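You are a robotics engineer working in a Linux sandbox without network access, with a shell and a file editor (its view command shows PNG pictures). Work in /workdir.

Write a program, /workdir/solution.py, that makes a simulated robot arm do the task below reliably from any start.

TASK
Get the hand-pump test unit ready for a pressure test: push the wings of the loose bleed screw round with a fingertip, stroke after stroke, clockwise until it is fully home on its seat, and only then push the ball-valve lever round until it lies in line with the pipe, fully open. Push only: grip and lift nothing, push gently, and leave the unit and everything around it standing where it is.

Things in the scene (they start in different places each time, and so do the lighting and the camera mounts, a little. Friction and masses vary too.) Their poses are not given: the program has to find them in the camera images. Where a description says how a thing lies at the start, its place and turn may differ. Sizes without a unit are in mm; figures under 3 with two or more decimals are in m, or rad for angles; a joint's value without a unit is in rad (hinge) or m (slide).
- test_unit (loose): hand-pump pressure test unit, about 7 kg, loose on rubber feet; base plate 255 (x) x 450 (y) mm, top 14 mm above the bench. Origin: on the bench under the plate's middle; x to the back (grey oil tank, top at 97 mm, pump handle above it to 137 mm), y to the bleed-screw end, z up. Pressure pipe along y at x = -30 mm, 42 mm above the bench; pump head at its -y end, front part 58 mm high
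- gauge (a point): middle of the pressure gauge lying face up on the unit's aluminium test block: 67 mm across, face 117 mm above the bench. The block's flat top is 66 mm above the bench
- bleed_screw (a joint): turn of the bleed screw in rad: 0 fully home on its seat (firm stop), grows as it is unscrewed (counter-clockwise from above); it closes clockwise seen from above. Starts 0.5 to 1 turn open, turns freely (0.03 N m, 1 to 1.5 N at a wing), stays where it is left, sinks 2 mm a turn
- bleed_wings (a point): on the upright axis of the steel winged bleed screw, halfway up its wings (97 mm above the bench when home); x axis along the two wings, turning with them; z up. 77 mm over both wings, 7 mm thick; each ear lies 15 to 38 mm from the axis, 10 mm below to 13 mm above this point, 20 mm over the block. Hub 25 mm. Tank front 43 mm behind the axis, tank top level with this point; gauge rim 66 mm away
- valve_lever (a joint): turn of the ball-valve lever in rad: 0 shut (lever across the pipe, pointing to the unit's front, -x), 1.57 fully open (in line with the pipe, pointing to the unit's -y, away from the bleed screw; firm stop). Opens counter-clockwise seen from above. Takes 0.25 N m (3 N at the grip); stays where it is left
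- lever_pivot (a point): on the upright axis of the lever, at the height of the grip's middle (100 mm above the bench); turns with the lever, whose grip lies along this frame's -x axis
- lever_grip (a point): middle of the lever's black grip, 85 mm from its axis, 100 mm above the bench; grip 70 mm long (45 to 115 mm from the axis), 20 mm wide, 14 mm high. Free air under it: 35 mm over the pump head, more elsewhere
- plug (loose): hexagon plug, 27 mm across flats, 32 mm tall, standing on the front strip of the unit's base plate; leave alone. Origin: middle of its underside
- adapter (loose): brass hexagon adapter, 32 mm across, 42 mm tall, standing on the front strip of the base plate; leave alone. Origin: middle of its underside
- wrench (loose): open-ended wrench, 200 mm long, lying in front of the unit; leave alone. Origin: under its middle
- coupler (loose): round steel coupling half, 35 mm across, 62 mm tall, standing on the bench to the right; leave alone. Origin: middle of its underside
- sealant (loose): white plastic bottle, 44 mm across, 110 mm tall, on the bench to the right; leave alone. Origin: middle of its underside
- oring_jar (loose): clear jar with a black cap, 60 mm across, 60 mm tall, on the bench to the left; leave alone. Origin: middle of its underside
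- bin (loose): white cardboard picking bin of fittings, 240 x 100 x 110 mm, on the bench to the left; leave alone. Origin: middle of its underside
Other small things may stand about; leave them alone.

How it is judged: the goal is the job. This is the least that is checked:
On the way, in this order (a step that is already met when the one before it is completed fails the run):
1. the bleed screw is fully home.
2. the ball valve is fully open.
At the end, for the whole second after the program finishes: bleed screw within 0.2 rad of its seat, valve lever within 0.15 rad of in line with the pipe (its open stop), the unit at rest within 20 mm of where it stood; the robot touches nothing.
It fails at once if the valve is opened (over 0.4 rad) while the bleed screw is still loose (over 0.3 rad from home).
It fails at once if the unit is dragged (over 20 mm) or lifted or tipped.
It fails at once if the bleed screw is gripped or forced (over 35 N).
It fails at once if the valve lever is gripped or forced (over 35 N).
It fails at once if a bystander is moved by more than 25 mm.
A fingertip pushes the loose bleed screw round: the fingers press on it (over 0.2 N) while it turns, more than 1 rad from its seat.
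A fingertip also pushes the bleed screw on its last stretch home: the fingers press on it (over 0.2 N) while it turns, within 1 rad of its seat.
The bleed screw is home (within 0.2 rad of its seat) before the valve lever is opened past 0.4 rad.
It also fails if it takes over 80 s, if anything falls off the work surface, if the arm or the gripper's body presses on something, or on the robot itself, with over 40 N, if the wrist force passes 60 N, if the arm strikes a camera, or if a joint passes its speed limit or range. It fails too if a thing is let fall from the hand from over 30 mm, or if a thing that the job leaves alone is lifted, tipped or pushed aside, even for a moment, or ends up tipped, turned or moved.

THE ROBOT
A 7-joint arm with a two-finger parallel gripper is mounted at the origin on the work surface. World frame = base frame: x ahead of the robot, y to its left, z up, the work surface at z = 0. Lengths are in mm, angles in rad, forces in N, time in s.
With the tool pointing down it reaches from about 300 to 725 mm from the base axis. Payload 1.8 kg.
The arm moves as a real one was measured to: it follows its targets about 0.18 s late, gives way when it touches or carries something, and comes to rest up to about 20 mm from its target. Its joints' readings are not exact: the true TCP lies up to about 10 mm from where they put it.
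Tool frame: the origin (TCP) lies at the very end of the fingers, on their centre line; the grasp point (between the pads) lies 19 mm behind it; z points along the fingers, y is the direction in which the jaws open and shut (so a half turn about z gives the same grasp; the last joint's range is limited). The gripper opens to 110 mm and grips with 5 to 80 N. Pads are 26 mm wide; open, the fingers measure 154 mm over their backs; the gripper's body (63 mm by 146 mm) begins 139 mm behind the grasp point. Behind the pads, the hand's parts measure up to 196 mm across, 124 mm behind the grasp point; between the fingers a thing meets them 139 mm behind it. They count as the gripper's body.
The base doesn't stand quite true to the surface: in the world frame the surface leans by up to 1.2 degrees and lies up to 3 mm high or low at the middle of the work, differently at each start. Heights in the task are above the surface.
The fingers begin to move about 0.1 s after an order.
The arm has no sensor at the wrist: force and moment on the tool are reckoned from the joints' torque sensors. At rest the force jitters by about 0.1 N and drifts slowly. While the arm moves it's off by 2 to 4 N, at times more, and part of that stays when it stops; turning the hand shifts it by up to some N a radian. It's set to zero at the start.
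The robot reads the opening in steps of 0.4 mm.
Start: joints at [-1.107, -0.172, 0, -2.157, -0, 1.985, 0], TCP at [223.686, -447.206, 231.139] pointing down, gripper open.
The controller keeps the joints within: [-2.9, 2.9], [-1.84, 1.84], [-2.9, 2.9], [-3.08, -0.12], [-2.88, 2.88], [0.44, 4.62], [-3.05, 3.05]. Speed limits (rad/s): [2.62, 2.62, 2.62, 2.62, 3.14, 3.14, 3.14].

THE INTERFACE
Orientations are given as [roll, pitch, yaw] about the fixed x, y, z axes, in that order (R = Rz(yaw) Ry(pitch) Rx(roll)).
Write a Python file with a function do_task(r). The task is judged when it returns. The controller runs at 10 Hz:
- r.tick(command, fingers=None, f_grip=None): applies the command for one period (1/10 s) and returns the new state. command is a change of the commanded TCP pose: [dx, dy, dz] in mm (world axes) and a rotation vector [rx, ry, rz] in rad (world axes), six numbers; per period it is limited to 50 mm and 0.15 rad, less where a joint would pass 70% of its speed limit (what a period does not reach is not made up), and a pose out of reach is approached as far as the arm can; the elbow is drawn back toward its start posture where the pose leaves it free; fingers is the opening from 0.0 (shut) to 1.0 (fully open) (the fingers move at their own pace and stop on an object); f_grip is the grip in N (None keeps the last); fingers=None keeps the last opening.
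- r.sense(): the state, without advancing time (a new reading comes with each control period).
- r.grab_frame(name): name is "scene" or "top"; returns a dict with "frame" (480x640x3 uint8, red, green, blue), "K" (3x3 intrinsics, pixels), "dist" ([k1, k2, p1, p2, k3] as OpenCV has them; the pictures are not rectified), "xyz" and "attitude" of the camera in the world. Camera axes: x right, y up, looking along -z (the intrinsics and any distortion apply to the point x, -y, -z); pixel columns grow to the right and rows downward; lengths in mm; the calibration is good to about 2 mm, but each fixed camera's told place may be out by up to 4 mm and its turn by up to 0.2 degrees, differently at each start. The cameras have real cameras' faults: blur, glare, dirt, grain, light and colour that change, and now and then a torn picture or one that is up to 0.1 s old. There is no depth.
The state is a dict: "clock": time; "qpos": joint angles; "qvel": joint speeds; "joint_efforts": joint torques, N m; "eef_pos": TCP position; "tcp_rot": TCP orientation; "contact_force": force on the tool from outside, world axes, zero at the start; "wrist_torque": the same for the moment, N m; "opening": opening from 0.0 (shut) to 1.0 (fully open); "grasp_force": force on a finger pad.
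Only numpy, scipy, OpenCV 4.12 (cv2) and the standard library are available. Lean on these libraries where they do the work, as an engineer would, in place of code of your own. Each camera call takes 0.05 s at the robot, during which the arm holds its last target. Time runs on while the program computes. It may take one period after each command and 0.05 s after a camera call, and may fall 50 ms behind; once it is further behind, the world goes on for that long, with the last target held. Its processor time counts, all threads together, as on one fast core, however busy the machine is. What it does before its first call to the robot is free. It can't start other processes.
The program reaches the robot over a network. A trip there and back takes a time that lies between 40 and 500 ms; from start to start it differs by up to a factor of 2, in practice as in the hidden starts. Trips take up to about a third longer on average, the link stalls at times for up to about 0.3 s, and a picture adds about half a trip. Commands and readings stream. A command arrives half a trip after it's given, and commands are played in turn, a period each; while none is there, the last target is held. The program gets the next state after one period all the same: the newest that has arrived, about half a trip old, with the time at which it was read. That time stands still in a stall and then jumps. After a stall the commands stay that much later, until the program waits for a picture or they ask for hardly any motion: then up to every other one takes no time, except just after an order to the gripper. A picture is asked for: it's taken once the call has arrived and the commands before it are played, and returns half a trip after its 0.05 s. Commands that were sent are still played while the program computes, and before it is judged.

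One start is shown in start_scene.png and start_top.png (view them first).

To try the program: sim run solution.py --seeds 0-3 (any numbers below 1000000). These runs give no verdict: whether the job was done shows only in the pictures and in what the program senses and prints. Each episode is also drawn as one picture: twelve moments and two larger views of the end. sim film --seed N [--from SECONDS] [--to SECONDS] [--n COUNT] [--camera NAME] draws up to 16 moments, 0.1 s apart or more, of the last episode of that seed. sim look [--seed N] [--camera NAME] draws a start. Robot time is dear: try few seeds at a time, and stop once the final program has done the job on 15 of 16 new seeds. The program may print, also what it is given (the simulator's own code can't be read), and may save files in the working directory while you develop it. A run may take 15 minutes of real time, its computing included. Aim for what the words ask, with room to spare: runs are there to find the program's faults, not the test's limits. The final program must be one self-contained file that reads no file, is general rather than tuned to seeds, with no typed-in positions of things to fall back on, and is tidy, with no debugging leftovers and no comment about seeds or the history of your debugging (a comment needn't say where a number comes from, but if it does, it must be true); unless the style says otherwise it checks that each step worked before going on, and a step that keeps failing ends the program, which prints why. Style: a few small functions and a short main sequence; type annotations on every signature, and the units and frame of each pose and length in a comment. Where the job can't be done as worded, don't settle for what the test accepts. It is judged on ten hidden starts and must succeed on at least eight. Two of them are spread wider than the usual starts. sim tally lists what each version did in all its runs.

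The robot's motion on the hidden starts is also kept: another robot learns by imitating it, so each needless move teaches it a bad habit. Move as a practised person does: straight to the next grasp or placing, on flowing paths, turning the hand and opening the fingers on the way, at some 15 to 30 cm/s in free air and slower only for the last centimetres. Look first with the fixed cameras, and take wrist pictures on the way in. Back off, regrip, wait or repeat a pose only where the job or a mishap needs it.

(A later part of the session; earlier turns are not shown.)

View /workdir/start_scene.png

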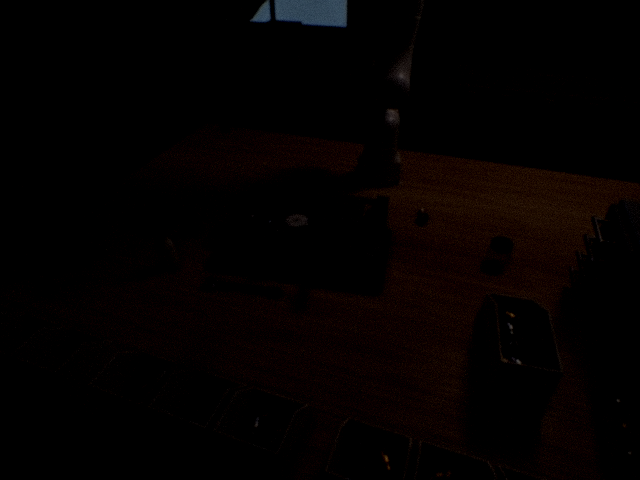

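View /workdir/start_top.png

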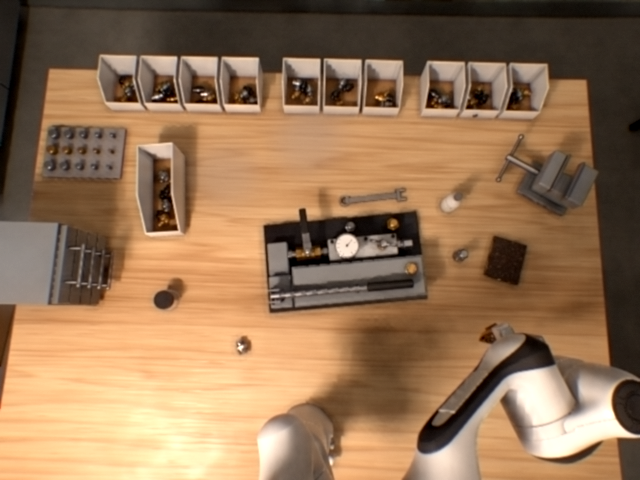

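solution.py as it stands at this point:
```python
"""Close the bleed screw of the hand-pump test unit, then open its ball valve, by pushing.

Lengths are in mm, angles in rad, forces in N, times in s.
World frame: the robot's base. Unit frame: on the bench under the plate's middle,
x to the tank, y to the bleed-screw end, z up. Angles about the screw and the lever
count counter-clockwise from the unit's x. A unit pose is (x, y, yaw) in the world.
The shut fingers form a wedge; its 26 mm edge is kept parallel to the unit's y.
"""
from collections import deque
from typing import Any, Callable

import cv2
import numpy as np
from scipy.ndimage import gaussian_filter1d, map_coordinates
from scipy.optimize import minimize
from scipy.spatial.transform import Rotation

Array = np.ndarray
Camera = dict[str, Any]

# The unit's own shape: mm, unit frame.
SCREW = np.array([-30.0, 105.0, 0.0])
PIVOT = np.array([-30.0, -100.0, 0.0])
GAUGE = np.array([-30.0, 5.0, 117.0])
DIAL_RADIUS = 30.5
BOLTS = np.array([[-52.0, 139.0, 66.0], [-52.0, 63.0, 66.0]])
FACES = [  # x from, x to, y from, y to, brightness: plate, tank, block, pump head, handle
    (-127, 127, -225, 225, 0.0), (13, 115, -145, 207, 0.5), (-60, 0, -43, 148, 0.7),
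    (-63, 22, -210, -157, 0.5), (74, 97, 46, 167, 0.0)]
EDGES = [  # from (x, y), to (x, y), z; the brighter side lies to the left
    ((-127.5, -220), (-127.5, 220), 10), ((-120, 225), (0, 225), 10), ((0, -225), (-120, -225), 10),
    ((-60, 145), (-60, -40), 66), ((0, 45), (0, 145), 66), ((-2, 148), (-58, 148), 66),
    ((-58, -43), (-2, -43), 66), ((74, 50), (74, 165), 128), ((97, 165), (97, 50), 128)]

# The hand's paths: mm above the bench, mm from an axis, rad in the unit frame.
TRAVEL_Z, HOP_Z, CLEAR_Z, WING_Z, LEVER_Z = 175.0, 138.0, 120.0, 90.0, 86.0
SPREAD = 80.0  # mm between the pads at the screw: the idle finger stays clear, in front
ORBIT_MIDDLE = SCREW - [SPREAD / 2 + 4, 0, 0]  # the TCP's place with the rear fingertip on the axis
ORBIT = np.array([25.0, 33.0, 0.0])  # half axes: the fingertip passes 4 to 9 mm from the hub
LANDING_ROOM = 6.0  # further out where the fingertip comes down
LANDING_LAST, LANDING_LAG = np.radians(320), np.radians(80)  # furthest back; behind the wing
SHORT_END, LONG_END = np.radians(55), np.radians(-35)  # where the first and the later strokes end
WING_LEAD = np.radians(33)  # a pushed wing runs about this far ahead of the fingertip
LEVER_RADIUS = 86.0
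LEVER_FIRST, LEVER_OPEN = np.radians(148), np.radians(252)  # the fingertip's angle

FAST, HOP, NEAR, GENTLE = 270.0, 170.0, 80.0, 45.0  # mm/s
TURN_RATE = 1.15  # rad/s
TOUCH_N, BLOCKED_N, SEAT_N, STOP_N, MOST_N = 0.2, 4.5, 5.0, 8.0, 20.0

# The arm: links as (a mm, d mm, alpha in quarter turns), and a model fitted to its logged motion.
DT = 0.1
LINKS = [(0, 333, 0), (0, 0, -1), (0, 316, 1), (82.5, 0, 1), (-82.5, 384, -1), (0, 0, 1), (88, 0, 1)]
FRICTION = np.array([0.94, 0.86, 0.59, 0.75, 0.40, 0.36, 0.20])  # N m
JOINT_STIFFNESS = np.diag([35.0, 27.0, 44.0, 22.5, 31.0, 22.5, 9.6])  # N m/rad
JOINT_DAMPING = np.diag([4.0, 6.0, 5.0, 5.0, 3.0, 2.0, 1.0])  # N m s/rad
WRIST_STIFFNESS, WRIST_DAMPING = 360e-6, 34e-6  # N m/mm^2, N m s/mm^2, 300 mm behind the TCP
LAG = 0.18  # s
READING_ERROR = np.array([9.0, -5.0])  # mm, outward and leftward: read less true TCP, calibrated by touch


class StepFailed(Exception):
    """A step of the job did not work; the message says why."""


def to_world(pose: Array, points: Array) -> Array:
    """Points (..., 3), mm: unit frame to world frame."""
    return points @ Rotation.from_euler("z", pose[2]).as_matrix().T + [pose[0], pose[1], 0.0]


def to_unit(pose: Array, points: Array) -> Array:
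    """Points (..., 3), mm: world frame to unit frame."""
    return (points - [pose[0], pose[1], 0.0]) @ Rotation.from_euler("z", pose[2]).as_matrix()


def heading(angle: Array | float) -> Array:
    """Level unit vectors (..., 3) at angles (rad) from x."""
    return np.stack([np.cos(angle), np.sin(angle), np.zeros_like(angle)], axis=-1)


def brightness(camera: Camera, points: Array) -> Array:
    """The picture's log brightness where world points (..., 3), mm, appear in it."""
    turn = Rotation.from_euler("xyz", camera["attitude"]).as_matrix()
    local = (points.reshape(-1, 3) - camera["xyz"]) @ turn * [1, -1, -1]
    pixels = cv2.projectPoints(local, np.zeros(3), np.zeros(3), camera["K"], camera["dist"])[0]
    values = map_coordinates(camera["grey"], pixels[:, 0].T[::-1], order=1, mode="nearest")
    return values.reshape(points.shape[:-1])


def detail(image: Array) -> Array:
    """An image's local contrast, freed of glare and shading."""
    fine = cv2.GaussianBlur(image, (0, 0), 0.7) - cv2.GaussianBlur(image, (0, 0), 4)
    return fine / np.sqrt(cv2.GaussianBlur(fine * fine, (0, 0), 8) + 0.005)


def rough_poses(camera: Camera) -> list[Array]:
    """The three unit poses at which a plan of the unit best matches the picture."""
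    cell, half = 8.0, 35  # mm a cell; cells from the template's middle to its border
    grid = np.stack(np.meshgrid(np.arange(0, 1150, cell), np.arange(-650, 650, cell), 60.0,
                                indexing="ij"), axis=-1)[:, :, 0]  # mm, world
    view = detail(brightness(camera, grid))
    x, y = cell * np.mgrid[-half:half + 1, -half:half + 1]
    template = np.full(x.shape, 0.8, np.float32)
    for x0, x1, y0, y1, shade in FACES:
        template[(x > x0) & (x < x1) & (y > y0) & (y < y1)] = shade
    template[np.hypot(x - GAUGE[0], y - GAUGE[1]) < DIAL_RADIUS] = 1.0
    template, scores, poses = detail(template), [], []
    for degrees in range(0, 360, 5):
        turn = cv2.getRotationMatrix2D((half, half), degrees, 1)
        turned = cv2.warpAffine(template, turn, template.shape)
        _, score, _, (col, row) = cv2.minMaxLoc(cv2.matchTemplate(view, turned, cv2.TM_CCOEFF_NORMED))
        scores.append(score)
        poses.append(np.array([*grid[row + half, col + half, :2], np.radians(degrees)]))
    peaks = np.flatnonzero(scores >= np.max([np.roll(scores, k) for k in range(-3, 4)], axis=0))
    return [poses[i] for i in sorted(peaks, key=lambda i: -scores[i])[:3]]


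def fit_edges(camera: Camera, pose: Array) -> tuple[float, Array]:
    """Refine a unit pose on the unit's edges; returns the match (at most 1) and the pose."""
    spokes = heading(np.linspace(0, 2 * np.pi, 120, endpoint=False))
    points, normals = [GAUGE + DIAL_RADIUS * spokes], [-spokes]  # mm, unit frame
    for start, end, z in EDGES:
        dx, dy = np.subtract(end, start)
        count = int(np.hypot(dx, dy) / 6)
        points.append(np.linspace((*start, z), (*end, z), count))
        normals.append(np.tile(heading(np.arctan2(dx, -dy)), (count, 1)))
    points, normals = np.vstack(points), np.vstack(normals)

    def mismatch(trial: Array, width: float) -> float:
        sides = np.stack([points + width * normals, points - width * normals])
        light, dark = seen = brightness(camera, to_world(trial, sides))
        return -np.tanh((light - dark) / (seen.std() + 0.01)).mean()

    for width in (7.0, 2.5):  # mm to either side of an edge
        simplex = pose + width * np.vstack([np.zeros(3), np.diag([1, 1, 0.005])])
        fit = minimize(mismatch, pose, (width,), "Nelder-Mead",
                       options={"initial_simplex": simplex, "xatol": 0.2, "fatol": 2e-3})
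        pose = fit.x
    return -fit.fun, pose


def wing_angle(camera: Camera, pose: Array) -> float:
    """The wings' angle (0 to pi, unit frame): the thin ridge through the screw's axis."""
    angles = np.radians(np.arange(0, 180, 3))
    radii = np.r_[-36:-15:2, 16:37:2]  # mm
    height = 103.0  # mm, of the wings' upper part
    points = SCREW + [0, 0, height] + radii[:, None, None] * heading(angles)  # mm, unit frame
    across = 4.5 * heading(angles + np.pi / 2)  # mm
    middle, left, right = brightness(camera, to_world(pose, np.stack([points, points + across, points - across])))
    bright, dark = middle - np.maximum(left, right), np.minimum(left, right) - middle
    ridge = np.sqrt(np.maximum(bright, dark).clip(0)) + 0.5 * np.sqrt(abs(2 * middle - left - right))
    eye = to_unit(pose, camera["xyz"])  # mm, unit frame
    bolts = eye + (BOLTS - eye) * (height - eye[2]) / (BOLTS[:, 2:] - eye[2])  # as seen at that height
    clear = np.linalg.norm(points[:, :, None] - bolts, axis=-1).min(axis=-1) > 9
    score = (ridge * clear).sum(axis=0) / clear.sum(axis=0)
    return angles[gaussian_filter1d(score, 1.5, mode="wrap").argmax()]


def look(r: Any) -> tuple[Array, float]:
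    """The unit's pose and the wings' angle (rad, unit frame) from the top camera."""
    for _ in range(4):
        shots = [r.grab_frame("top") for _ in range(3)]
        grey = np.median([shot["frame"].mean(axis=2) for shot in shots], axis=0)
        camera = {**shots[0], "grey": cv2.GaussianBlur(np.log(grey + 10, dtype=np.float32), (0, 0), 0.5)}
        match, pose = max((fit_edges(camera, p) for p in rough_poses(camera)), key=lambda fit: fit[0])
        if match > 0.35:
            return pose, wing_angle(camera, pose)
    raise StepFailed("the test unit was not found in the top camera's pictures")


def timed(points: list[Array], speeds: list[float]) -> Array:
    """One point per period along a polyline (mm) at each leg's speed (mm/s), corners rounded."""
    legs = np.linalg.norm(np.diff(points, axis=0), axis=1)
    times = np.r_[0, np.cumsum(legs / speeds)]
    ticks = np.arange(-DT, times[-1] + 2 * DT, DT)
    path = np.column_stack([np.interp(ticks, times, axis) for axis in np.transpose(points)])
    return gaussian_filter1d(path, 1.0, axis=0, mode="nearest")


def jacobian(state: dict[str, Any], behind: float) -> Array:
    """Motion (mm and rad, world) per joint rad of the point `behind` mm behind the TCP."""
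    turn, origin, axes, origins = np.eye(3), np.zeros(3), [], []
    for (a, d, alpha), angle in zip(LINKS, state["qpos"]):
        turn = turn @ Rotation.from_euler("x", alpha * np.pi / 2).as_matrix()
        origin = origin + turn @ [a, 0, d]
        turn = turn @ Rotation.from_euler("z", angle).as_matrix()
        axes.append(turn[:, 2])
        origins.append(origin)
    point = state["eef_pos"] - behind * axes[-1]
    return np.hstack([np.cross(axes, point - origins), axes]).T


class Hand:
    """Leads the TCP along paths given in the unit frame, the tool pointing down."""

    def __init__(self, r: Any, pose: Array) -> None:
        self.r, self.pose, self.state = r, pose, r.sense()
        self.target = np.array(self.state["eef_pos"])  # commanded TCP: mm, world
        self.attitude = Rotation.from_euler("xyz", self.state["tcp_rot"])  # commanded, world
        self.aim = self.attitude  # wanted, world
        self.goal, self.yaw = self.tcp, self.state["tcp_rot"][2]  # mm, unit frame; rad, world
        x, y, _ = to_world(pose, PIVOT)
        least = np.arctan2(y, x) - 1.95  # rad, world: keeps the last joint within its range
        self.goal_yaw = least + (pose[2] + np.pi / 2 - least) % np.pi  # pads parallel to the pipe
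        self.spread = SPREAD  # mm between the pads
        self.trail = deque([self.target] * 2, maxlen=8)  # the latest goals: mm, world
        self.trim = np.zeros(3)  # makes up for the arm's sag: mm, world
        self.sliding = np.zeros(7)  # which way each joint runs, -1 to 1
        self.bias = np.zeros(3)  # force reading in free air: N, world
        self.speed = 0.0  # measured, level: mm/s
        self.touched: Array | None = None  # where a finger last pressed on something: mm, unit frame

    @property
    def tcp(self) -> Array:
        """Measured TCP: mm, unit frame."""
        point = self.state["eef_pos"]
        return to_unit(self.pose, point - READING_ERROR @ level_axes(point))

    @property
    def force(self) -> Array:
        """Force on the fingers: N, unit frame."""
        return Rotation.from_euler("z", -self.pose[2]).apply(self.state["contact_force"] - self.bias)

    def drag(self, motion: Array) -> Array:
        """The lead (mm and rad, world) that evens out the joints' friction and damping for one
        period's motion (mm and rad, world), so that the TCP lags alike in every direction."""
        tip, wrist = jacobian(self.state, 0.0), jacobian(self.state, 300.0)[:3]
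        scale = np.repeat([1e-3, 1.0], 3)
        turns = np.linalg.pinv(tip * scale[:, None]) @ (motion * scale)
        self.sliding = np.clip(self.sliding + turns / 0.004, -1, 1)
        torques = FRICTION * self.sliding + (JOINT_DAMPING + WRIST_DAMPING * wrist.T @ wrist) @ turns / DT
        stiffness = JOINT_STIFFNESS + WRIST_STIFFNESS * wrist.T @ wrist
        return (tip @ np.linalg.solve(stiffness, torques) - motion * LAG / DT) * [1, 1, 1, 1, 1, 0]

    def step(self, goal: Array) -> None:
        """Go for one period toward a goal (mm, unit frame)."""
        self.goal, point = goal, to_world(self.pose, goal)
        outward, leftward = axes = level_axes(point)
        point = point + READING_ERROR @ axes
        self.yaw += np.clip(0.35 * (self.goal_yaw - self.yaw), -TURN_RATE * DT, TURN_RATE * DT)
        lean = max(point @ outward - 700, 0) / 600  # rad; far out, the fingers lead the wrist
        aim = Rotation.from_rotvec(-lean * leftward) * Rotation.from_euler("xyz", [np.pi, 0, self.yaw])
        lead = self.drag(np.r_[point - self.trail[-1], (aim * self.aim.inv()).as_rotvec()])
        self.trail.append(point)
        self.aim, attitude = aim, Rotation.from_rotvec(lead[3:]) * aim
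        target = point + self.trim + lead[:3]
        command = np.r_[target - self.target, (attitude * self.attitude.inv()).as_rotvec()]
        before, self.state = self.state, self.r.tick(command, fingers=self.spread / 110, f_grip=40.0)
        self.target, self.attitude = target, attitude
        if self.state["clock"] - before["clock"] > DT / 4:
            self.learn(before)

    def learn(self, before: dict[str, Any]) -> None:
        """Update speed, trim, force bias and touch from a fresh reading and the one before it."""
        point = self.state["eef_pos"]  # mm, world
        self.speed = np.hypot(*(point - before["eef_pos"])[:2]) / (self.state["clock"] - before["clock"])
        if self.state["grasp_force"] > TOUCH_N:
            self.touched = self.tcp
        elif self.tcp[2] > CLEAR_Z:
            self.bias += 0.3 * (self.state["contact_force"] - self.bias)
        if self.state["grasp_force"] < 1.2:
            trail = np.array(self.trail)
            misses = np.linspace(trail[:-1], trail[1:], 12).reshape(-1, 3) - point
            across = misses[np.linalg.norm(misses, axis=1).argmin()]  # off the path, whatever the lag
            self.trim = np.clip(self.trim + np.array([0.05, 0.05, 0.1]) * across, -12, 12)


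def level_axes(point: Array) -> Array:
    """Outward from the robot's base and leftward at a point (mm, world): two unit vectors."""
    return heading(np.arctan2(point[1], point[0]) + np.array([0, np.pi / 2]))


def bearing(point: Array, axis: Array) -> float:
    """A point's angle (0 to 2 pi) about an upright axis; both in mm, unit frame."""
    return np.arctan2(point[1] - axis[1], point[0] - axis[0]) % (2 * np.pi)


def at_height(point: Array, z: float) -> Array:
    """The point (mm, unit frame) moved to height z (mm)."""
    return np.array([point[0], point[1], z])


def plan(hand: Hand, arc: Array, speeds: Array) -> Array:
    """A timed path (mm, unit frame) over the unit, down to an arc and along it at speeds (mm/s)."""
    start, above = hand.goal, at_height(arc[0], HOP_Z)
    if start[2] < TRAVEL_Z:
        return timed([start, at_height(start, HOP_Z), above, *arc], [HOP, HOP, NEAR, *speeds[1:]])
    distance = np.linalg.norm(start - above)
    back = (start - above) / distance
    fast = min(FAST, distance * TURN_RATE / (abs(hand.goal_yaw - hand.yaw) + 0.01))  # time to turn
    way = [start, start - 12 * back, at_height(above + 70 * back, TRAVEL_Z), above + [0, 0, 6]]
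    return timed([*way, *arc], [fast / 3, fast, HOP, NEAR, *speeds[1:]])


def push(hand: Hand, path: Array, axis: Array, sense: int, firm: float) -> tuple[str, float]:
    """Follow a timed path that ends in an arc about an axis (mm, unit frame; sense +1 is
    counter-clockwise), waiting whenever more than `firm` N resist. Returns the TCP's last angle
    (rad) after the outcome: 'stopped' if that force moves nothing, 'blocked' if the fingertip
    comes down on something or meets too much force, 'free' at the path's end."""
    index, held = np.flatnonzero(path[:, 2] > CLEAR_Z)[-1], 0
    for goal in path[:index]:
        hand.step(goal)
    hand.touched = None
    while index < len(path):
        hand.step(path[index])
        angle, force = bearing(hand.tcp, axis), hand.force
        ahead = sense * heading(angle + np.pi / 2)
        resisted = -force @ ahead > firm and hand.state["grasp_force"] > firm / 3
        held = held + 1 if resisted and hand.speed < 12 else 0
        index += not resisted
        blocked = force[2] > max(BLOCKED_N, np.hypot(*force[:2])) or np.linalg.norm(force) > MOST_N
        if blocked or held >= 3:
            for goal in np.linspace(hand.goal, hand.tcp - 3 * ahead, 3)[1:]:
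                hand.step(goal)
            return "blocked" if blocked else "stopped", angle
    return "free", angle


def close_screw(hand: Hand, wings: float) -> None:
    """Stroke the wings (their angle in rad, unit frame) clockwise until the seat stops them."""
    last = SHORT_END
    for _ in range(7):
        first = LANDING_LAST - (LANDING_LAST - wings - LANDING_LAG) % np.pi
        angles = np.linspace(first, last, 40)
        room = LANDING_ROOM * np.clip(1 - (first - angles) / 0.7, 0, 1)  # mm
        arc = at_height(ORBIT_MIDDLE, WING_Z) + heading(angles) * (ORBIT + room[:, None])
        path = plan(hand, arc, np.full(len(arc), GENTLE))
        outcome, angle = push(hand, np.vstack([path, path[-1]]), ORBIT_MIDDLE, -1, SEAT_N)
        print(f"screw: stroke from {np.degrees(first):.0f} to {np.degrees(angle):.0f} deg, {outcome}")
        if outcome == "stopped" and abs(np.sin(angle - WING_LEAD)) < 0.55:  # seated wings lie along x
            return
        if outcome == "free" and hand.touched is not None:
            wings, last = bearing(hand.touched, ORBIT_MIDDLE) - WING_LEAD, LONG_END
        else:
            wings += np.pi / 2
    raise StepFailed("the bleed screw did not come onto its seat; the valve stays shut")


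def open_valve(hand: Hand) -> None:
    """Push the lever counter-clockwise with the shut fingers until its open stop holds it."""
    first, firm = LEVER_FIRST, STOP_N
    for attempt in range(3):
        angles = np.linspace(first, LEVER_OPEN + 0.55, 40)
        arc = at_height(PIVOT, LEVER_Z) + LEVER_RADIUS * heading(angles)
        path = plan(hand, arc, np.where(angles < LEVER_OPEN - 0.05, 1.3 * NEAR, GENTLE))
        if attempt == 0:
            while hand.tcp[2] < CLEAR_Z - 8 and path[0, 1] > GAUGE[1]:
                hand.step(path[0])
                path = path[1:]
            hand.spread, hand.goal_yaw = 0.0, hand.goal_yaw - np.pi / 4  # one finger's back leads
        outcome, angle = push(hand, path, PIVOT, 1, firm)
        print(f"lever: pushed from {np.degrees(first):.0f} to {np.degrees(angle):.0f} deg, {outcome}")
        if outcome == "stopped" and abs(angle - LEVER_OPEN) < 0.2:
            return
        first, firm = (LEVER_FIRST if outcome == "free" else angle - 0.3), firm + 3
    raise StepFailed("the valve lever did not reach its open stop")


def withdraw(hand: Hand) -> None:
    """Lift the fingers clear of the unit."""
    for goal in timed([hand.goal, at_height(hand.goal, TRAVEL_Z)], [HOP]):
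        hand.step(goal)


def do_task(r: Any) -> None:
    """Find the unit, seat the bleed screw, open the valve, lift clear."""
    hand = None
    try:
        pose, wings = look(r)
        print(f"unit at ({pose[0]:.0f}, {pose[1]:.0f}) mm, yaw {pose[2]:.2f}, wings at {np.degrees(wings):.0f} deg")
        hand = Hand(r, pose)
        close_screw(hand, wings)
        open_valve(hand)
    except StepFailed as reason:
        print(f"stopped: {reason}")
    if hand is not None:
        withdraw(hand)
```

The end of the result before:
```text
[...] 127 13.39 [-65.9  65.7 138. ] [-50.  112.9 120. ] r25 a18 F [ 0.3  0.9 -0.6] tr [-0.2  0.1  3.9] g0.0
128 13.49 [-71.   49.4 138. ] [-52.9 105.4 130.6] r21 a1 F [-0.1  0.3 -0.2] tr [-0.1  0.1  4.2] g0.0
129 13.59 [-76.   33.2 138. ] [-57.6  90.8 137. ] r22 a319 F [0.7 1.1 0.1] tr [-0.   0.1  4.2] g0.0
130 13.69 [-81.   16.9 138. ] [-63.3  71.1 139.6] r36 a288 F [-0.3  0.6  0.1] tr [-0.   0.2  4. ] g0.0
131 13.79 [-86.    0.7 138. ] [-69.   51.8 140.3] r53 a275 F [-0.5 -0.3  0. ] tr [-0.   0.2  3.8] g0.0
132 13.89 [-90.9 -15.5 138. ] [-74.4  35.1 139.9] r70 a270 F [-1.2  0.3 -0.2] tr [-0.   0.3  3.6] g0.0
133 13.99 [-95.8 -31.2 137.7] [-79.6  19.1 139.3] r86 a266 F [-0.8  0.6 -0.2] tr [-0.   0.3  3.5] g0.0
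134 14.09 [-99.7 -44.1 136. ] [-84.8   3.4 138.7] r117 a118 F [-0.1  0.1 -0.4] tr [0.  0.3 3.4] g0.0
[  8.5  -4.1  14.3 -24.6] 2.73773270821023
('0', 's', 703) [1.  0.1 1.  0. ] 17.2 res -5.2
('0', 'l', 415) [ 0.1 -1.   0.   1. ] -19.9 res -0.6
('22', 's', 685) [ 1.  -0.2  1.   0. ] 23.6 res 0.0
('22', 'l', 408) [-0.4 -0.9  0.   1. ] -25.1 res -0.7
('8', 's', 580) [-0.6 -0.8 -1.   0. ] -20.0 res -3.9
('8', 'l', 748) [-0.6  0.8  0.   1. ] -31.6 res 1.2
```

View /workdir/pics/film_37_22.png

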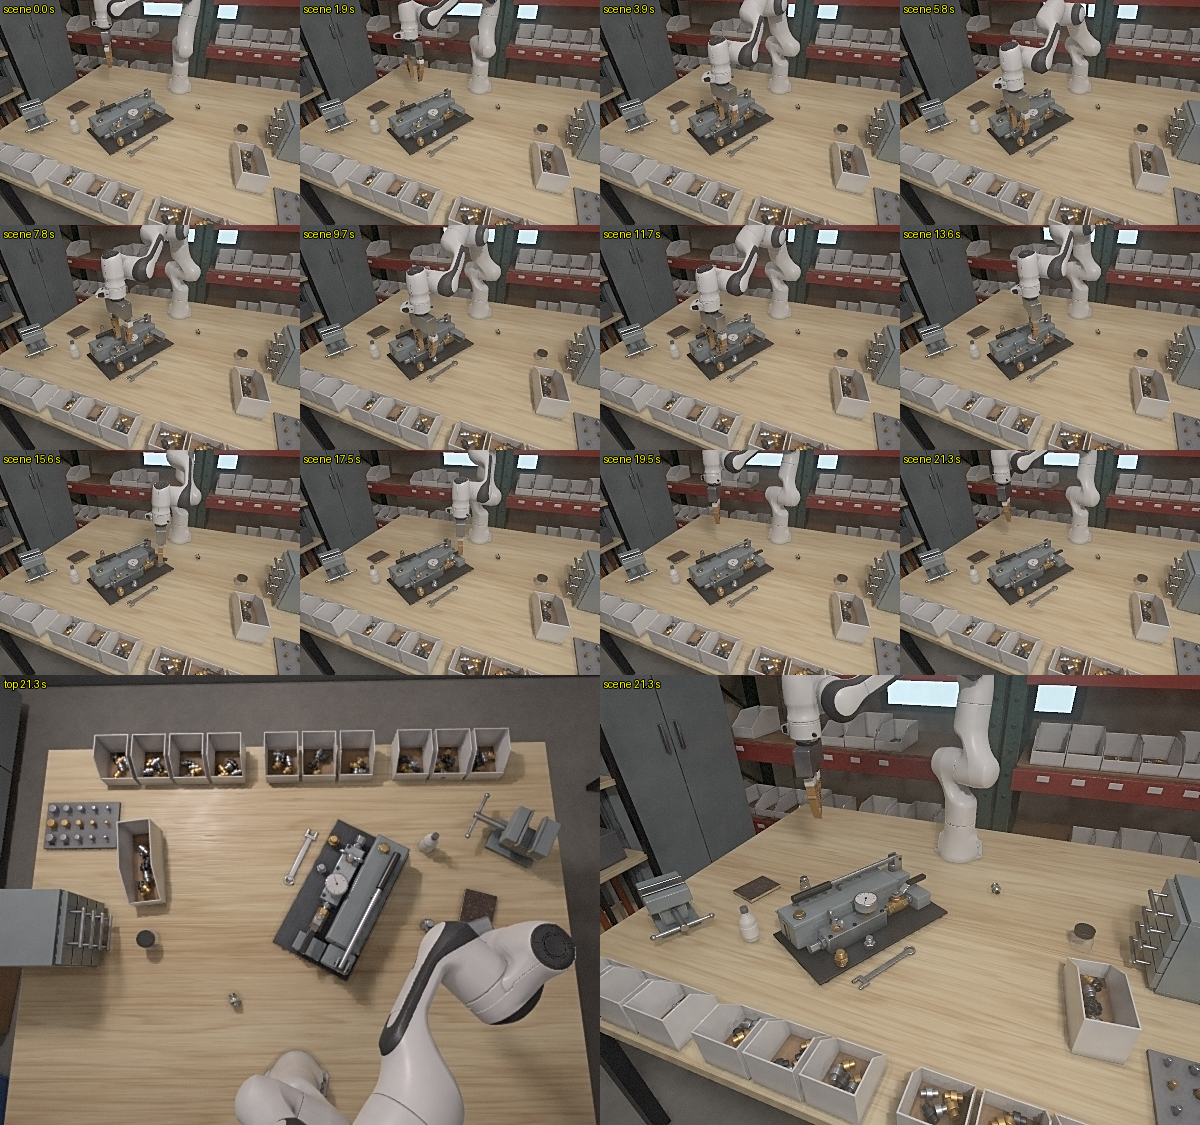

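```bash
cd /workdir; python3 - <<'E'
s=open('solution.py').read()
def rep(a,b):
    global s
    assert s.count(a)==1,a
    s=s.replace(a,b)
rep("np.radians(-35)","np.radians(-50)")
rep("TOUCH_N, BLOCKED_N, SEAT_N, STOP_N, MOST_N = 0.2, 4.5, 5.0, 8.0, 20.0","""TOUCH_N, BLOCKED_N, MOST_N = 0.2, 4.5, 20.0  # a touch; landing on something; never more
SEAT_N, STOP_N = 6.5, 8.0  # more than the screw and the lever take while they still turn""")
rep("The shut fingers form a wedge; its 26 mm edge is kept parallel to the unit's y.\n","""
The screw is stroked with the tip of one finger of the open hand, the lever is pushed with
the back of one finger of the shut hand. Each is done when its stop holds against the push.
""")
rep('''        self.goal_yaw = least + (pose[2] + np.pi / 2 - least) % np.pi  # pads parallel to the pipe
        self.spread = SPREAD  # mm between the pads
''','''        self.goal_yaw = least + (pose[2] + np.pi / 2 - least) % np.pi  # rad, world: pads along the pipe
        self.spread = SPREAD  # mm between the pads
        self.next_shape = (self.spread, self.goal_yaw)  # taken up once clear of the unit
''')
rep('''        self.goal, point = goal, to_world(self.pose, goal)
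''','''        if self.tcp[2] > CLEAR_Z:
            self.spread, self.goal_yaw = self.next_shape
        self.goal, point = goal, to_world(self.pose, goal)
''')
a=s.index("        if attempt == 0:");b=s.index("        outcome, angle = push(hand, path, PIVOT")
s=s[:a]+s[b:]
rep('''    for attempt in range(3):''','''    hand.next_shape = (0.0, hand.goal_yaw - np.pi / 4)  # one finger's back leads all the way
    for _ in range(3):''')
rep('''        attitude = Rotation''','''        attitude = Rotation''') if False else None
rep('''Returns the TCP's last angle
    (rad) after the outcome: 'stopped' if that force moves nothing, 'blocked' if the fingertip
    comes down on something or meets too much force, 'free' at the path's end."""''','''Returns the outcome and the
    TCP's last angle (rad, unit frame): 'stopped' if that force moves nothing, 'blocked' if the
    fingertip comes down on something or meets too much force, 'free' at the path's end."""''')
rep("hand.speed < 12 else 0","hand.speed < 12 else 0  # 12 mm/s counts as standing")
rep("            for goal in np.linspace(hand.goal, hand.tcp - 3 * ahead, 3)[1:]:","            for goal in np.linspace(hand.goal, hand.tcp - 3 * ahead, 3)[1:]:  # ease off by 3 mm")
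rep("        else:\n            wings += np.pi / 2","        else:\n            wings += np.pi / 2  # the wings are not where they were thought to be")
rep("lean = max(point @ outward - 700, 0) / 600  # rad; far out, the fingers lead the wrist","lean = max(point @ outward - 700, 0) / 600  # rad: beyond 700 mm the tool tilts to reach")
open('solution.py','w').write(s)
E
python3 tune.py "[None]"; cat solution.py; awk 'length>110' solution.py
```

```text
None [ 1.5  0.7 -2.   3.7 -0.2 -2.5] worst -3.1 6.4 -3.7
"""Close the bleed screw of the hand-pump test unit, then open its ball valve, by pushing.

Lengths are in mm, angles in rad, forces in N, times in s.
World frame: the robot's base. Unit frame: on the bench under the plate's middle,
x to the tank, y to the bleed-screw end, z up. Angles about the screw and the lever
count counter-clockwise from the unit's x. A unit pose is (x, y, yaw) in the world.

The screw is stroked with the tip of one finger of the open hand, the lever is pushed with
the back of one finger of the shut hand. Each is done when its stop holds against the push.
"""
from collections import deque
from typing import Any, Callable

import cv2
import numpy as np
from scipy.ndimage import gaussian_filter1d, map_coordinates
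from scipy.optimize import minimize
from scipy.spatial.transform import Rotation

Array = np.ndarray
Camera = dict[str, Any]

# The unit's own shape: mm, unit frame.
SCREW = np.array([-30.0, 105.0, 0.0])
PIVOT = np.array([-30.0, -100.0, 0.0])
GAUGE = np.array([-30.0, 5.0, 117.0])
DIAL_RADIUS = 30.5
BOLTS = np.array([[-52.0, 139.0, 66.0], [-52.0, 63.0, 66.0]])
FACES = [  # x from, x to, y from, y to, brightness: plate, tank, block, pump head, handle
    (-127, 127, -225, 225, 0.0), (13, 115, -145, 207, 0.5), (-60, 0, -43, 148, 0.7),
    (-63, 22, -210, -157, 0.5), (74, 97, 46, 167, 0.0)]
EDGES = [  # from (x, y), to (x, y), z; the brighter side lies to the left
    ((-127.5, -220), (-127.5, 220), 10), ((-120, 225), (0, 225), 10), ((0, -225), (-120, -225), 10),
    ((-60, 145), (-60, -40), 66), ((0, 45), (0, 145), 66), ((-2, 148), (-58, 148), 66),
    ((-58, -43), (-2, -43), 66), ((74, 50), (74, 165), 128), ((97, 165), (97, 50), 128)]

# The hand's paths: mm above the bench, mm from an axis, rad in the unit frame.
TRAVEL_Z, HOP_Z, CLEAR_Z, WING_Z, LEVER_Z = 175.0, 138.0, 120.0, 90.0, 86.0
SPREAD = 80.0  # mm between the pads at the screw: the idle finger stays clear, in front
ORBIT_MIDDLE = SCREW - [SPREAD / 2 + 4, 0, 0]  # the TCP's place with the rear fingertip on the axis
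ORBIT = np.array([25.0, 33.0, 0.0])  # half axes: the fingertip passes 4 to 9 mm from the hub
LANDING_ROOM = 6.0  # further out where the fingertip comes down
LANDING_LAST, LANDING_LAG = np.radians(320), np.radians(80)  # furthest back; behind the wing
SHORT_END, LONG_END = np.radians(55), np.radians(-50)  # where the first and the later strokes end
WING_LEAD = np.radians(33)  # a pushed wing runs about this far ahead of the fingertip
LEVER_RADIUS = 86.0
LEVER_FIRST, LEVER_OPEN = np.radians(148), np.radians(252)  # the fingertip's angle

FAST, HOP, NEAR, GENTLE = 270.0, 170.0, 80.0, 45.0  # mm/s
TURN_RATE = 1.15  # rad/s
TOUCH_N, BLOCKED_N, MOST_N = 0.2, 4.5, 20.0  # a touch; landing on something; never more
SEAT_N, STOP_N = 6.5, 8.0  # more than the screw and the lever take while they still turn

# The arm: links as (a mm, d mm, alpha in quarter turns), and a model fitted to its logged motion.
DT = 0.1
LINKS = [(0, 333, 0), (0, 0, -1), (0, 316, 1), (82.5, 0, 1), (-82.5, 384, -1), (0, 0, 1), (88, 0, 1)]
FRICTION = np.array([0.94, 0.86, 0.59, 0.75, 0.40, 0.36, 0.20])  # N m
JOINT_STIFFNESS = np.diag([35.0, 27.0, 44.0, 22.5, 31.0, 22.5, 9.6])  # N m/rad
JOINT_DAMPING = np.diag([4.0, 6.0, 5.0, 5.0, 3.0, 2.0, 1.0])  # N m s/rad
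WRIST_STIFFNESS, WRIST_DAMPING = 360e-6, 34e-6  # N m/mm^2, N m s/mm^2, 300 mm behind the TCP
LAG = 0.18  # s
READING_ERROR = np.array([9.0, -5.0])  # mm, outward and leftward: read less true TCP, calibrated by touch


class StepFailed(Exception):
    """A step of the job did not work; the message says why."""


def to_world(pose: Array, points: Array) -> Array:
    """Points (..., 3), mm: unit frame to world frame."""
    return points @ Rotation.from_euler("z", pose[2]).as_matrix().T + [pose[0], pose[1], 0.0]


def to_unit(pose: Array, points: Array) -> Array:
    """Points (..., 3), mm: world frame to unit frame."""
    return (points - [pose[0], pose[1], 0.0]) @ Rotation.from_euler("z", pose[2]).as_matrix()


def heading(angle: Array | float) -> Array:
    """Level unit vectors (..., 3) at angles (rad) from x."""
    return np.stack([np.cos(angle), np.sin(angle), np.zeros_like(angle)], axis=-1)


def brightness(camera: Camera, points: Array) -> Array:
    """The picture's log brightness where world points (..., 3), mm, appear in it."""
    turn = Rotation.from_euler("xyz", camera["attitude"]).as_matrix()
    local = (points.reshape(-1, 3) - camera["xyz"]) @ turn * [1, -1, -1]
    pixels = cv2.projectPoints(local, np.zeros(3), np.zeros(3), camera["K"], camera["dist"])[0]
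    values = map_coordinates(camera["grey"], pixels[:, 0].T[::-1], order=1, mode="nearest")
    return values.reshape(points.shape[:-1])


def detail(image: Array) -> Array:
    """An image's local contrast, freed of glare and shading."""
    fine = cv2.GaussianBlur(image, (0, 0), 0.7) - cv2.GaussianBlur(image, (0, 0), 4)
    return fine / np.sqrt(cv2.GaussianBlur(fine * fine, (0, 0), 8) + 0.005)


def rough_poses(camera: Camera) -> list[Array]:
    """The three unit poses at which a plan of the unit best matches the picture."""
    cell, half = 8.0, 35  # mm a cell; cells from the template's middle to its border
    grid = np.stack(np.meshgrid(np.arange(0, 1150, cell), np.arange(-650, 650, cell), 60.0,
                                indexing="ij"), axis=-1)[:, :, 0]  # mm, world
    view = detail(brightness(camera, grid))
    x, y = cell * np.mgrid[-half:half + 1, -half:half + 1]
    template = np.full(x.shape, 0.8, np.float32)
    for x0, x1, y0, y1, shade in FACES:
        template[(x > x0) & (x < x1) & (y > y0) & (y < y1)] = shade
    template[np.hypot(x - GAUGE[0], y - GAUGE[1]) < DIAL_RADIUS] = 1.0
    template, scores, poses = detail(template), [], []
    for degrees in range(0, 360, 5):
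        turn = cv2.getRotationMatrix2D((half, half), degrees, 1)
        turned = cv2.warpAffine(template, turn, template.shape)
        _, score, _, (col, row) = cv2.minMaxLoc(cv2.matchTemplate(view, turned, cv2.TM_CCOEFF_NORMED))
        scores.append(score)
        poses.append(np.array([*grid[row + half, col + half, :2], np.radians(degrees)]))
    peaks = np.flatnonzero(scores >= np.max([np.roll(scores, k) for k in range(-3, 4)], axis=0))
    return [poses[i] for i in sorted(peaks, key=lambda i: -scores[i])[:3]]


def fit_edges(camera: Camera, pose: Array) -> tuple[float, Array]:
    """Refine a unit pose on the unit's edges; returns the match (at most 1) and the pose."""
    spokes = heading(np.linspace(0, 2 * np.pi, 120, endpoint=False))
    points, normals = [GAUGE + DIAL_RADIUS * spokes], [-spokes]  # mm, unit frame
    for start, end, z in EDGES:
        dx, dy = np.subtract(end, start)
        count = int(np.hypot(dx, dy) / 6)
        points.append(np.linspace((*start, z), (*end, z), count))
        normals.append(np.tile(heading(np.arctan2(dx, -dy)), (count, 1)))
    points, normals = np.vstack(points), np.vstack(normals)

    def mismatch(trial: Array, width: float) -> float:
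        sides = np.stack([points + width * normals, points - width * normals])
        light, dark = seen = brightness(camera, to_world(trial, sides))
        return -np.tanh((light - dark) / (seen.std() + 0.01)).mean()

    for width in (7.0, 2.5):  # mm to either side of an edge
        simplex = pose + width * np.vstack([np.zeros(3), np.diag([1, 1, 0.005])])
        fit = minimize(mismatch, pose, (width,), "Nelder-Mead",
                       options={"initial_simplex": simplex, "xatol": 0.2, "fatol": 2e-3})
        pose = fit.x
    return -fit.fun, pose


def wing_angle(camera: Camera, pose: Array) -> float:
    """The wings' angle (0 to pi, unit frame): the thin ridge through the screw's axis."""
    angles = np.radians(np.arange(0, 180, 3))
    radii = np.r_[-36:-15:2, 16:37:2]  # mm
    height = 103.0  # mm, of the wings' upper part
    points = SCREW + [0, 0, height] + radii[:, None, None] * heading(angles)  # mm, unit frame
    across = 4.5 * heading(angles + np.pi / 2)  # mm
    middle, left, right = brightness(camera, to_world(pose, np.stack([points, points + across, points - across])))
    bright, dark = middle - np.maximum(left, right), np.minimum(left, right) - middle
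    ridge = np.sqrt(np.maximum(bright, dark).clip(0)) + 0.5 * np.sqrt(abs(2 * middle - left - right))
    eye = to_unit(pose, camera["xyz"])  # mm, unit frame
    bolts = eye + (BOLTS - eye) * (height - eye[2]) / (BOLTS[:, 2:] - eye[2])  # as seen at that height
    clear = np.linalg.norm(points[:, :, None] - bolts, axis=-1).min(axis=-1) > 9
    score = (ridge * clear).sum(axis=0) / clear.sum(axis=0)
    return angles[gaussian_filter1d(score, 1.5, mode="wrap").argmax()]


def look(r: Any) -> tuple[Array, float]:
    """The unit's pose and the wings' angle (rad, unit frame) from the top camera."""
    for _ in range(4):
        shots = [r.grab_frame("top") for _ in range(3)]
        grey = np.median([shot["frame"].mean(axis=2) for shot in shots], axis=0)
        camera = {**shots[0], "grey": cv2.GaussianBlur(np.log(grey + 10, dtype=np.float32), (0, 0), 0.5)}
        match, pose = max((fit_edges(camera, p) for p in rough_poses(camera)), key=lambda fit: fit[0])
        if match > 0.35:
            return pose, wing_angle(camera, pose)
    raise StepFailed("the test unit was not found in the top camera's pictures")


def timed(points: list[Array], speeds: list[float]) -> Array:
    """One point per period along a polyline (mm) at each leg's speed (mm/s), corners rounded."""
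    legs = np.linalg.norm(np.diff(points, axis=0), axis=1)
    times = np.r_[0, np.cumsum(legs / speeds)]
    ticks = np.arange(-DT, times[-1] + 2 * DT, DT)
    path = np.column_stack([np.interp(ticks, times, axis) for axis in np.transpose(points)])
    return gaussian_filter1d(path, 1.0, axis=0, mode="nearest")


def jacobian(state: dict[str, Any], behind: float) -> Array:
    """Motion (mm and rad, world) per joint rad of the point `behind` mm behind the TCP."""
    turn, origin, axes, origins = np.eye(3), np.zeros(3), [], []
    for (a, d, alpha), angle in zip(LINKS, state["qpos"]):
        turn = turn @ Rotation.from_euler("x", alpha * np.pi / 2).as_matrix()
        origin = origin + turn @ [a, 0, d]
        turn = turn @ Rotation.from_euler("z", angle).as_matrix()
        axes.append(turn[:, 2])
        origins.append(origin)
    point = state["eef_pos"] - behind * axes[-1]
    return np.hstack([np.cross(axes, point - origins), axes]).T


class Hand:
    """Leads the TCP along paths given in the unit frame, the tool pointing down."""

    def __init__(self, r: Any, pose: Array) -> None:
        self.r, self.pose, self.state = r, pose, r.sense()
        self.target = np.array(self.state["eef_pos"])  # commanded TCP: mm, world
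        self.attitude = Rotation.from_euler("xyz", self.state["tcp_rot"])  # commanded, world
        self.aim = self.attitude  # wanted, world
        self.goal, self.yaw = self.tcp, self.state["tcp_rot"][2]  # mm, unit frame; rad, world
        x, y, _ = to_world(pose, PIVOT)
        least = np.arctan2(y, x) - 1.95  # rad, world: keeps the last joint within its range
        self.goal_yaw = least + (pose[2] + np.pi / 2 - least) % np.pi  # rad, world: pads along the pipe
        self.spread = SPREAD  # mm between the pads
        self.next_shape = (self.spread, self.goal_yaw)  # taken up once clear of the unit
        self.trail = deque([self.target] * 2, maxlen=8)  # the latest goals: mm, world
        self.trim = np.zeros(3)  # makes up for the arm's sag: mm, world
        self.sliding = np.zeros(7)  # which way each joint runs, -1 to 1
        self.bias = np.zeros(3)  # force reading in free air: N, world
        self.speed = 0.0  # measured, level: mm/s
        self.touched: Array | None = None  # where a finger last pressed on something: mm, unit frame

    @property
    def tcp(self) -> Array:
        """Measured TCP: mm, unit frame."""
        point = self.state["eef_pos"]
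        return to_unit(self.pose, point - READING_ERROR @ level_axes(point))

    @property
    def force(self) -> Array:
        """Force on the fingers: N, unit frame."""
        return Rotation.from_euler("z", -self.pose[2]).apply(self.state["contact_force"] - self.bias)

    def drag(self, motion: Array) -> Array:
        """The lead (mm and rad, world) that evens out the joints' friction and damping for one
        period's motion (mm and rad, world), so that the TCP lags alike in every direction."""
        tip, wrist = jacobian(self.state, 0.0), jacobian(self.state, 300.0)[:3]
        scale = np.repeat([1e-3, 1.0], 3)
        turns = np.linalg.pinv(tip * scale[:, None]) @ (motion * scale)
        self.sliding = np.clip(self.sliding + turns / 0.004, -1, 1)
        torques = FRICTION * self.sliding + (JOINT_DAMPING + WRIST_DAMPING * wrist.T @ wrist) @ turns / DT
        stiffness = JOINT_STIFFNESS + WRIST_STIFFNESS * wrist.T @ wrist
        return (tip @ np.linalg.solve(stiffness, torques) - motion * LAG / DT) * [1, 1, 1, 1, 1, 0]

    def step(self, goal: Array) -> None:
        """Go for one period toward a goal (mm, unit frame)."""
        if self.tcp[2] > CLEAR_Z:
            self.spread, self.goal_yaw = self.next_shape
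        self.goal, point = goal, to_world(self.pose, goal)
        outward, leftward = axes = level_axes(point)
        point = point + READING_ERROR @ axes
        self.yaw += np.clip(0.35 * (self.goal_yaw - self.yaw), -TURN_RATE * DT, TURN_RATE * DT)
        lean = max(point @ outward - 700, 0) / 600  # rad: beyond 700 mm the tool tilts to reach
        aim = Rotation.from_rotvec(-lean * leftward) * Rotation.from_euler("xyz", [np.pi, 0, self.yaw])
        lead = self.drag(np.r_[point - self.trail[-1], (aim * self.aim.inv()).as_rotvec()])
        self.trail.append(point)
        self.aim, attitude = aim, Rotation.from_rotvec(lead[3:]) * aim
        target = point + self.trim + lead[:3]
        command = np.r_[target - self.target, (attitude * self.attitude.inv()).as_rotvec()]
        before, self.state = self.state, self.r.tick(command, fingers=self.spread / 110, f_grip=40.0)
        self.target, self.attitude = target, attitude
        if self.state["clock"] - before["clock"] > DT / 4:
            self.learn(before)

    def learn(self, before: dict[str, Any]) -> None:
        """Update speed, trim, force bias and touch from a fresh reading and the one before it."""
        point = self.state["eef_pos"]  # mm, world
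        self.speed = np.hypot(*(point - before["eef_pos"])[:2]) / (self.state["clock"] - before["clock"])
        if self.state["grasp_force"] > TOUCH_N:
            self.touched = self.tcp
        elif self.tcp[2] > CLEAR_Z:
            self.bias += 0.3 * (self.state["contact_force"] - self.bias)
        if self.state["grasp_force"] < 1.2:
            trail = np.array(self.trail)
            misses = np.linspace(trail[:-1], trail[1:], 12).reshape(-1, 3) - point
            across = misses[np.linalg.norm(misses, axis=1).argmin()]  # off the path, whatever the lag
            self.trim = np.clip(self.trim + np.array([0.05, 0.05, 0.1]) * across, -12, 12)


def level_axes(point: Array) -> Array:
    """Outward from the robot's base and leftward at a point (mm, world): two unit vectors."""
    return heading(np.arctan2(point[1], point[0]) + np.array([0, np.pi / 2]))


def bearing(point: Array, axis: Array) -> float:
    """A point's angle (0 to 2 pi) about an upright axis; both in mm, unit frame."""
    return np.arctan2(point[1] - axis[1], point[0] - axis[0]) % (2 * np.pi)


def at_height(point: Array, z: float) -> Array:
    """The point (mm, unit frame) moved to height z (mm)."""
    return np.array([point[0], point[1], z])


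def plan(hand: Hand, arc: Array, speeds: Array) -> Array:
    """A timed path (mm, unit frame) over the unit, down to an arc and along it at speeds (mm/s)."""
    start, above = hand.goal, at_height(arc[0], HOP_Z)
    if start[2] < TRAVEL_Z:
        return timed([start, at_height(start, HOP_Z), above, *arc], [HOP, HOP, NEAR, *speeds[1:]])
    distance = np.linalg.norm(start - above)
    back = (start - above) / distance
    fast = min(FAST, distance * TURN_RATE / (abs(hand.goal_yaw - hand.yaw) + 0.01))  # time to turn
    way = [start, start - 12 * back, at_height(above + 70 * back, TRAVEL_Z), above + [0, 0, 6]]
    return timed([*way, *arc], [fast / 3, fast, HOP, NEAR, *speeds[1:]])


def push(hand: Hand, path: Array, axis: Array, sense: int, firm: float) -> tuple[str, float]:
    """Follow a timed path that ends in an arc about an axis (mm, unit frame; sense +1 is
    counter-clockwise), waiting whenever more than `firm` N resist. Returns the outcome and the
    TCP's last angle (rad, unit frame): 'stopped' if that force moves nothing, 'blocked' if the
    fingertip comes down on something or meets too much force, 'free' at the path's end."""
    index, held = np.flatnonzero(path[:, 2] > CLEAR_Z)[-1], 0
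    for goal in path[:index]:
        hand.step(goal)
    hand.touched = None
    while index < len(path):
        hand.step(path[index])
        angle, force = bearing(hand.tcp, axis), hand.force
        ahead = sense * heading(angle + np.pi / 2)
        resisted = -force @ ahead > firm and hand.state["grasp_force"] > firm / 3
        held = held + 1 if resisted and hand.speed < 12 else 0  # 12 mm/s counts as standing
        index += not resisted
        blocked = force[2] > max(BLOCKED_N, np.hypot(*force[:2])) or np.linalg.norm(force) > MOST_N
        if blocked or held >= 3:
            for goal in np.linspace(hand.goal, hand.tcp - 3 * ahead, 3)[1:]:  # ease off by 3 mm
                hand.step(goal)
            return "blocked" if blocked else "stopped", angle
    return "free", angle


def close_screw(hand: Hand, wings: float) -> None:
    """Stroke the wings (their angle in rad, unit frame) clockwise until the seat stops them."""
    last = SHORT_END
    for _ in range(7):
        first = LANDING_LAST - (LANDING_LAST - wings - LANDING_LAG) % np.pi
        angles = np.linspace(first, last, 40)
        room = LANDING_ROOM * np.clip(1 - (first - angles) / 0.7, 0, 1)  # mm
        arc = at_height(ORBIT_MIDDLE, WING_Z) + heading(angles) * (ORBIT + room[:, None])
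        path = plan(hand, arc, np.full(len(arc), GENTLE))
        outcome, angle = push(hand, np.vstack([path, path[-1]]), ORBIT_MIDDLE, -1, SEAT_N)
        print(f"screw: stroke from {np.degrees(first):.0f} to {np.degrees(angle):.0f} deg, {outcome}")
        if outcome == "stopped" and abs(np.sin(angle - WING_LEAD)) < 0.55:  # seated wings lie along x
            return
        if outcome == "free" and hand.touched is not None:
            wings, last = bearing(hand.touched, ORBIT_MIDDLE) - WING_LEAD, LONG_END
        else:
            wings += np.pi / 2  # the wings are not where they were thought to be
    raise StepFailed("the bleed screw did not come onto its seat; the valve stays shut")


def open_valve(hand: Hand) -> None:
    """Push the lever counter-clockwise with the shut fingers until its open stop holds it."""
    first, firm = LEVER_FIRST, STOP_N
    hand.next_shape = (0.0, hand.goal_yaw - np.pi / 4)  # one finger's back leads all the way
    for _ in range(3):
        angles = np.linspace(first, LEVER_OPEN + 0.55, 40)
        arc = at_height(PIVOT, LEVER_Z) + LEVER_RADIUS * heading(angles)
        path = plan(hand, arc, np.where(angles < LEVER_OPEN - 0.05, 1.3 * NEAR, GENTLE))
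        outcome, angle = push(hand, path, PIVOT, 1, firm)
        print(f"lever: pushed from {np.degrees(first):.0f} to {np.degrees(angle):.0f} deg, {outcome}")
        if outcome == "stopped" and abs(angle - LEVER_OPEN) < 0.2:
            return
        first, firm = (LEVER_FIRST if outcome == "free" else angle - 0.3), firm + 3
    raise StepFailed("the valve lever did not reach its open stop")


def withdraw(hand: Hand) -> None:
    """Lift the fingers clear of the unit."""
    for goal in timed([hand.goal, at_height(hand.goal, TRAVEL_Z)], [HOP]):
        hand.step(goal)


def do_task(r: Any) -> None:
    """Find the unit, seat the bleed screw, open the valve, lift clear."""
    hand = None
    try:
        pose, wings = look(r)
        print(f"unit at ({pose[0]:.0f}, {pose[1]:.0f}) mm, yaw {pose[2]:.2f}, wings at {np.degrees(wings):.0f} deg")
        hand = Hand(r, pose)
        close_screw(hand, wings)
        open_valve(hand)
    except StepFailed as reason:
        print(f"stopped: {reason}")
    if hand is not None:
        withdraw(hand)
    middle, left, right = brightness(camera, to_world(pose, np.stack([points, points + across, points - across])))
        print(f"unit at ({pose[0]:.0f}, {pose[1]:.0f}) mm, yaw {pose[2]:.2f}, wings at {np.degrees(wings):.0f} deg")
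```

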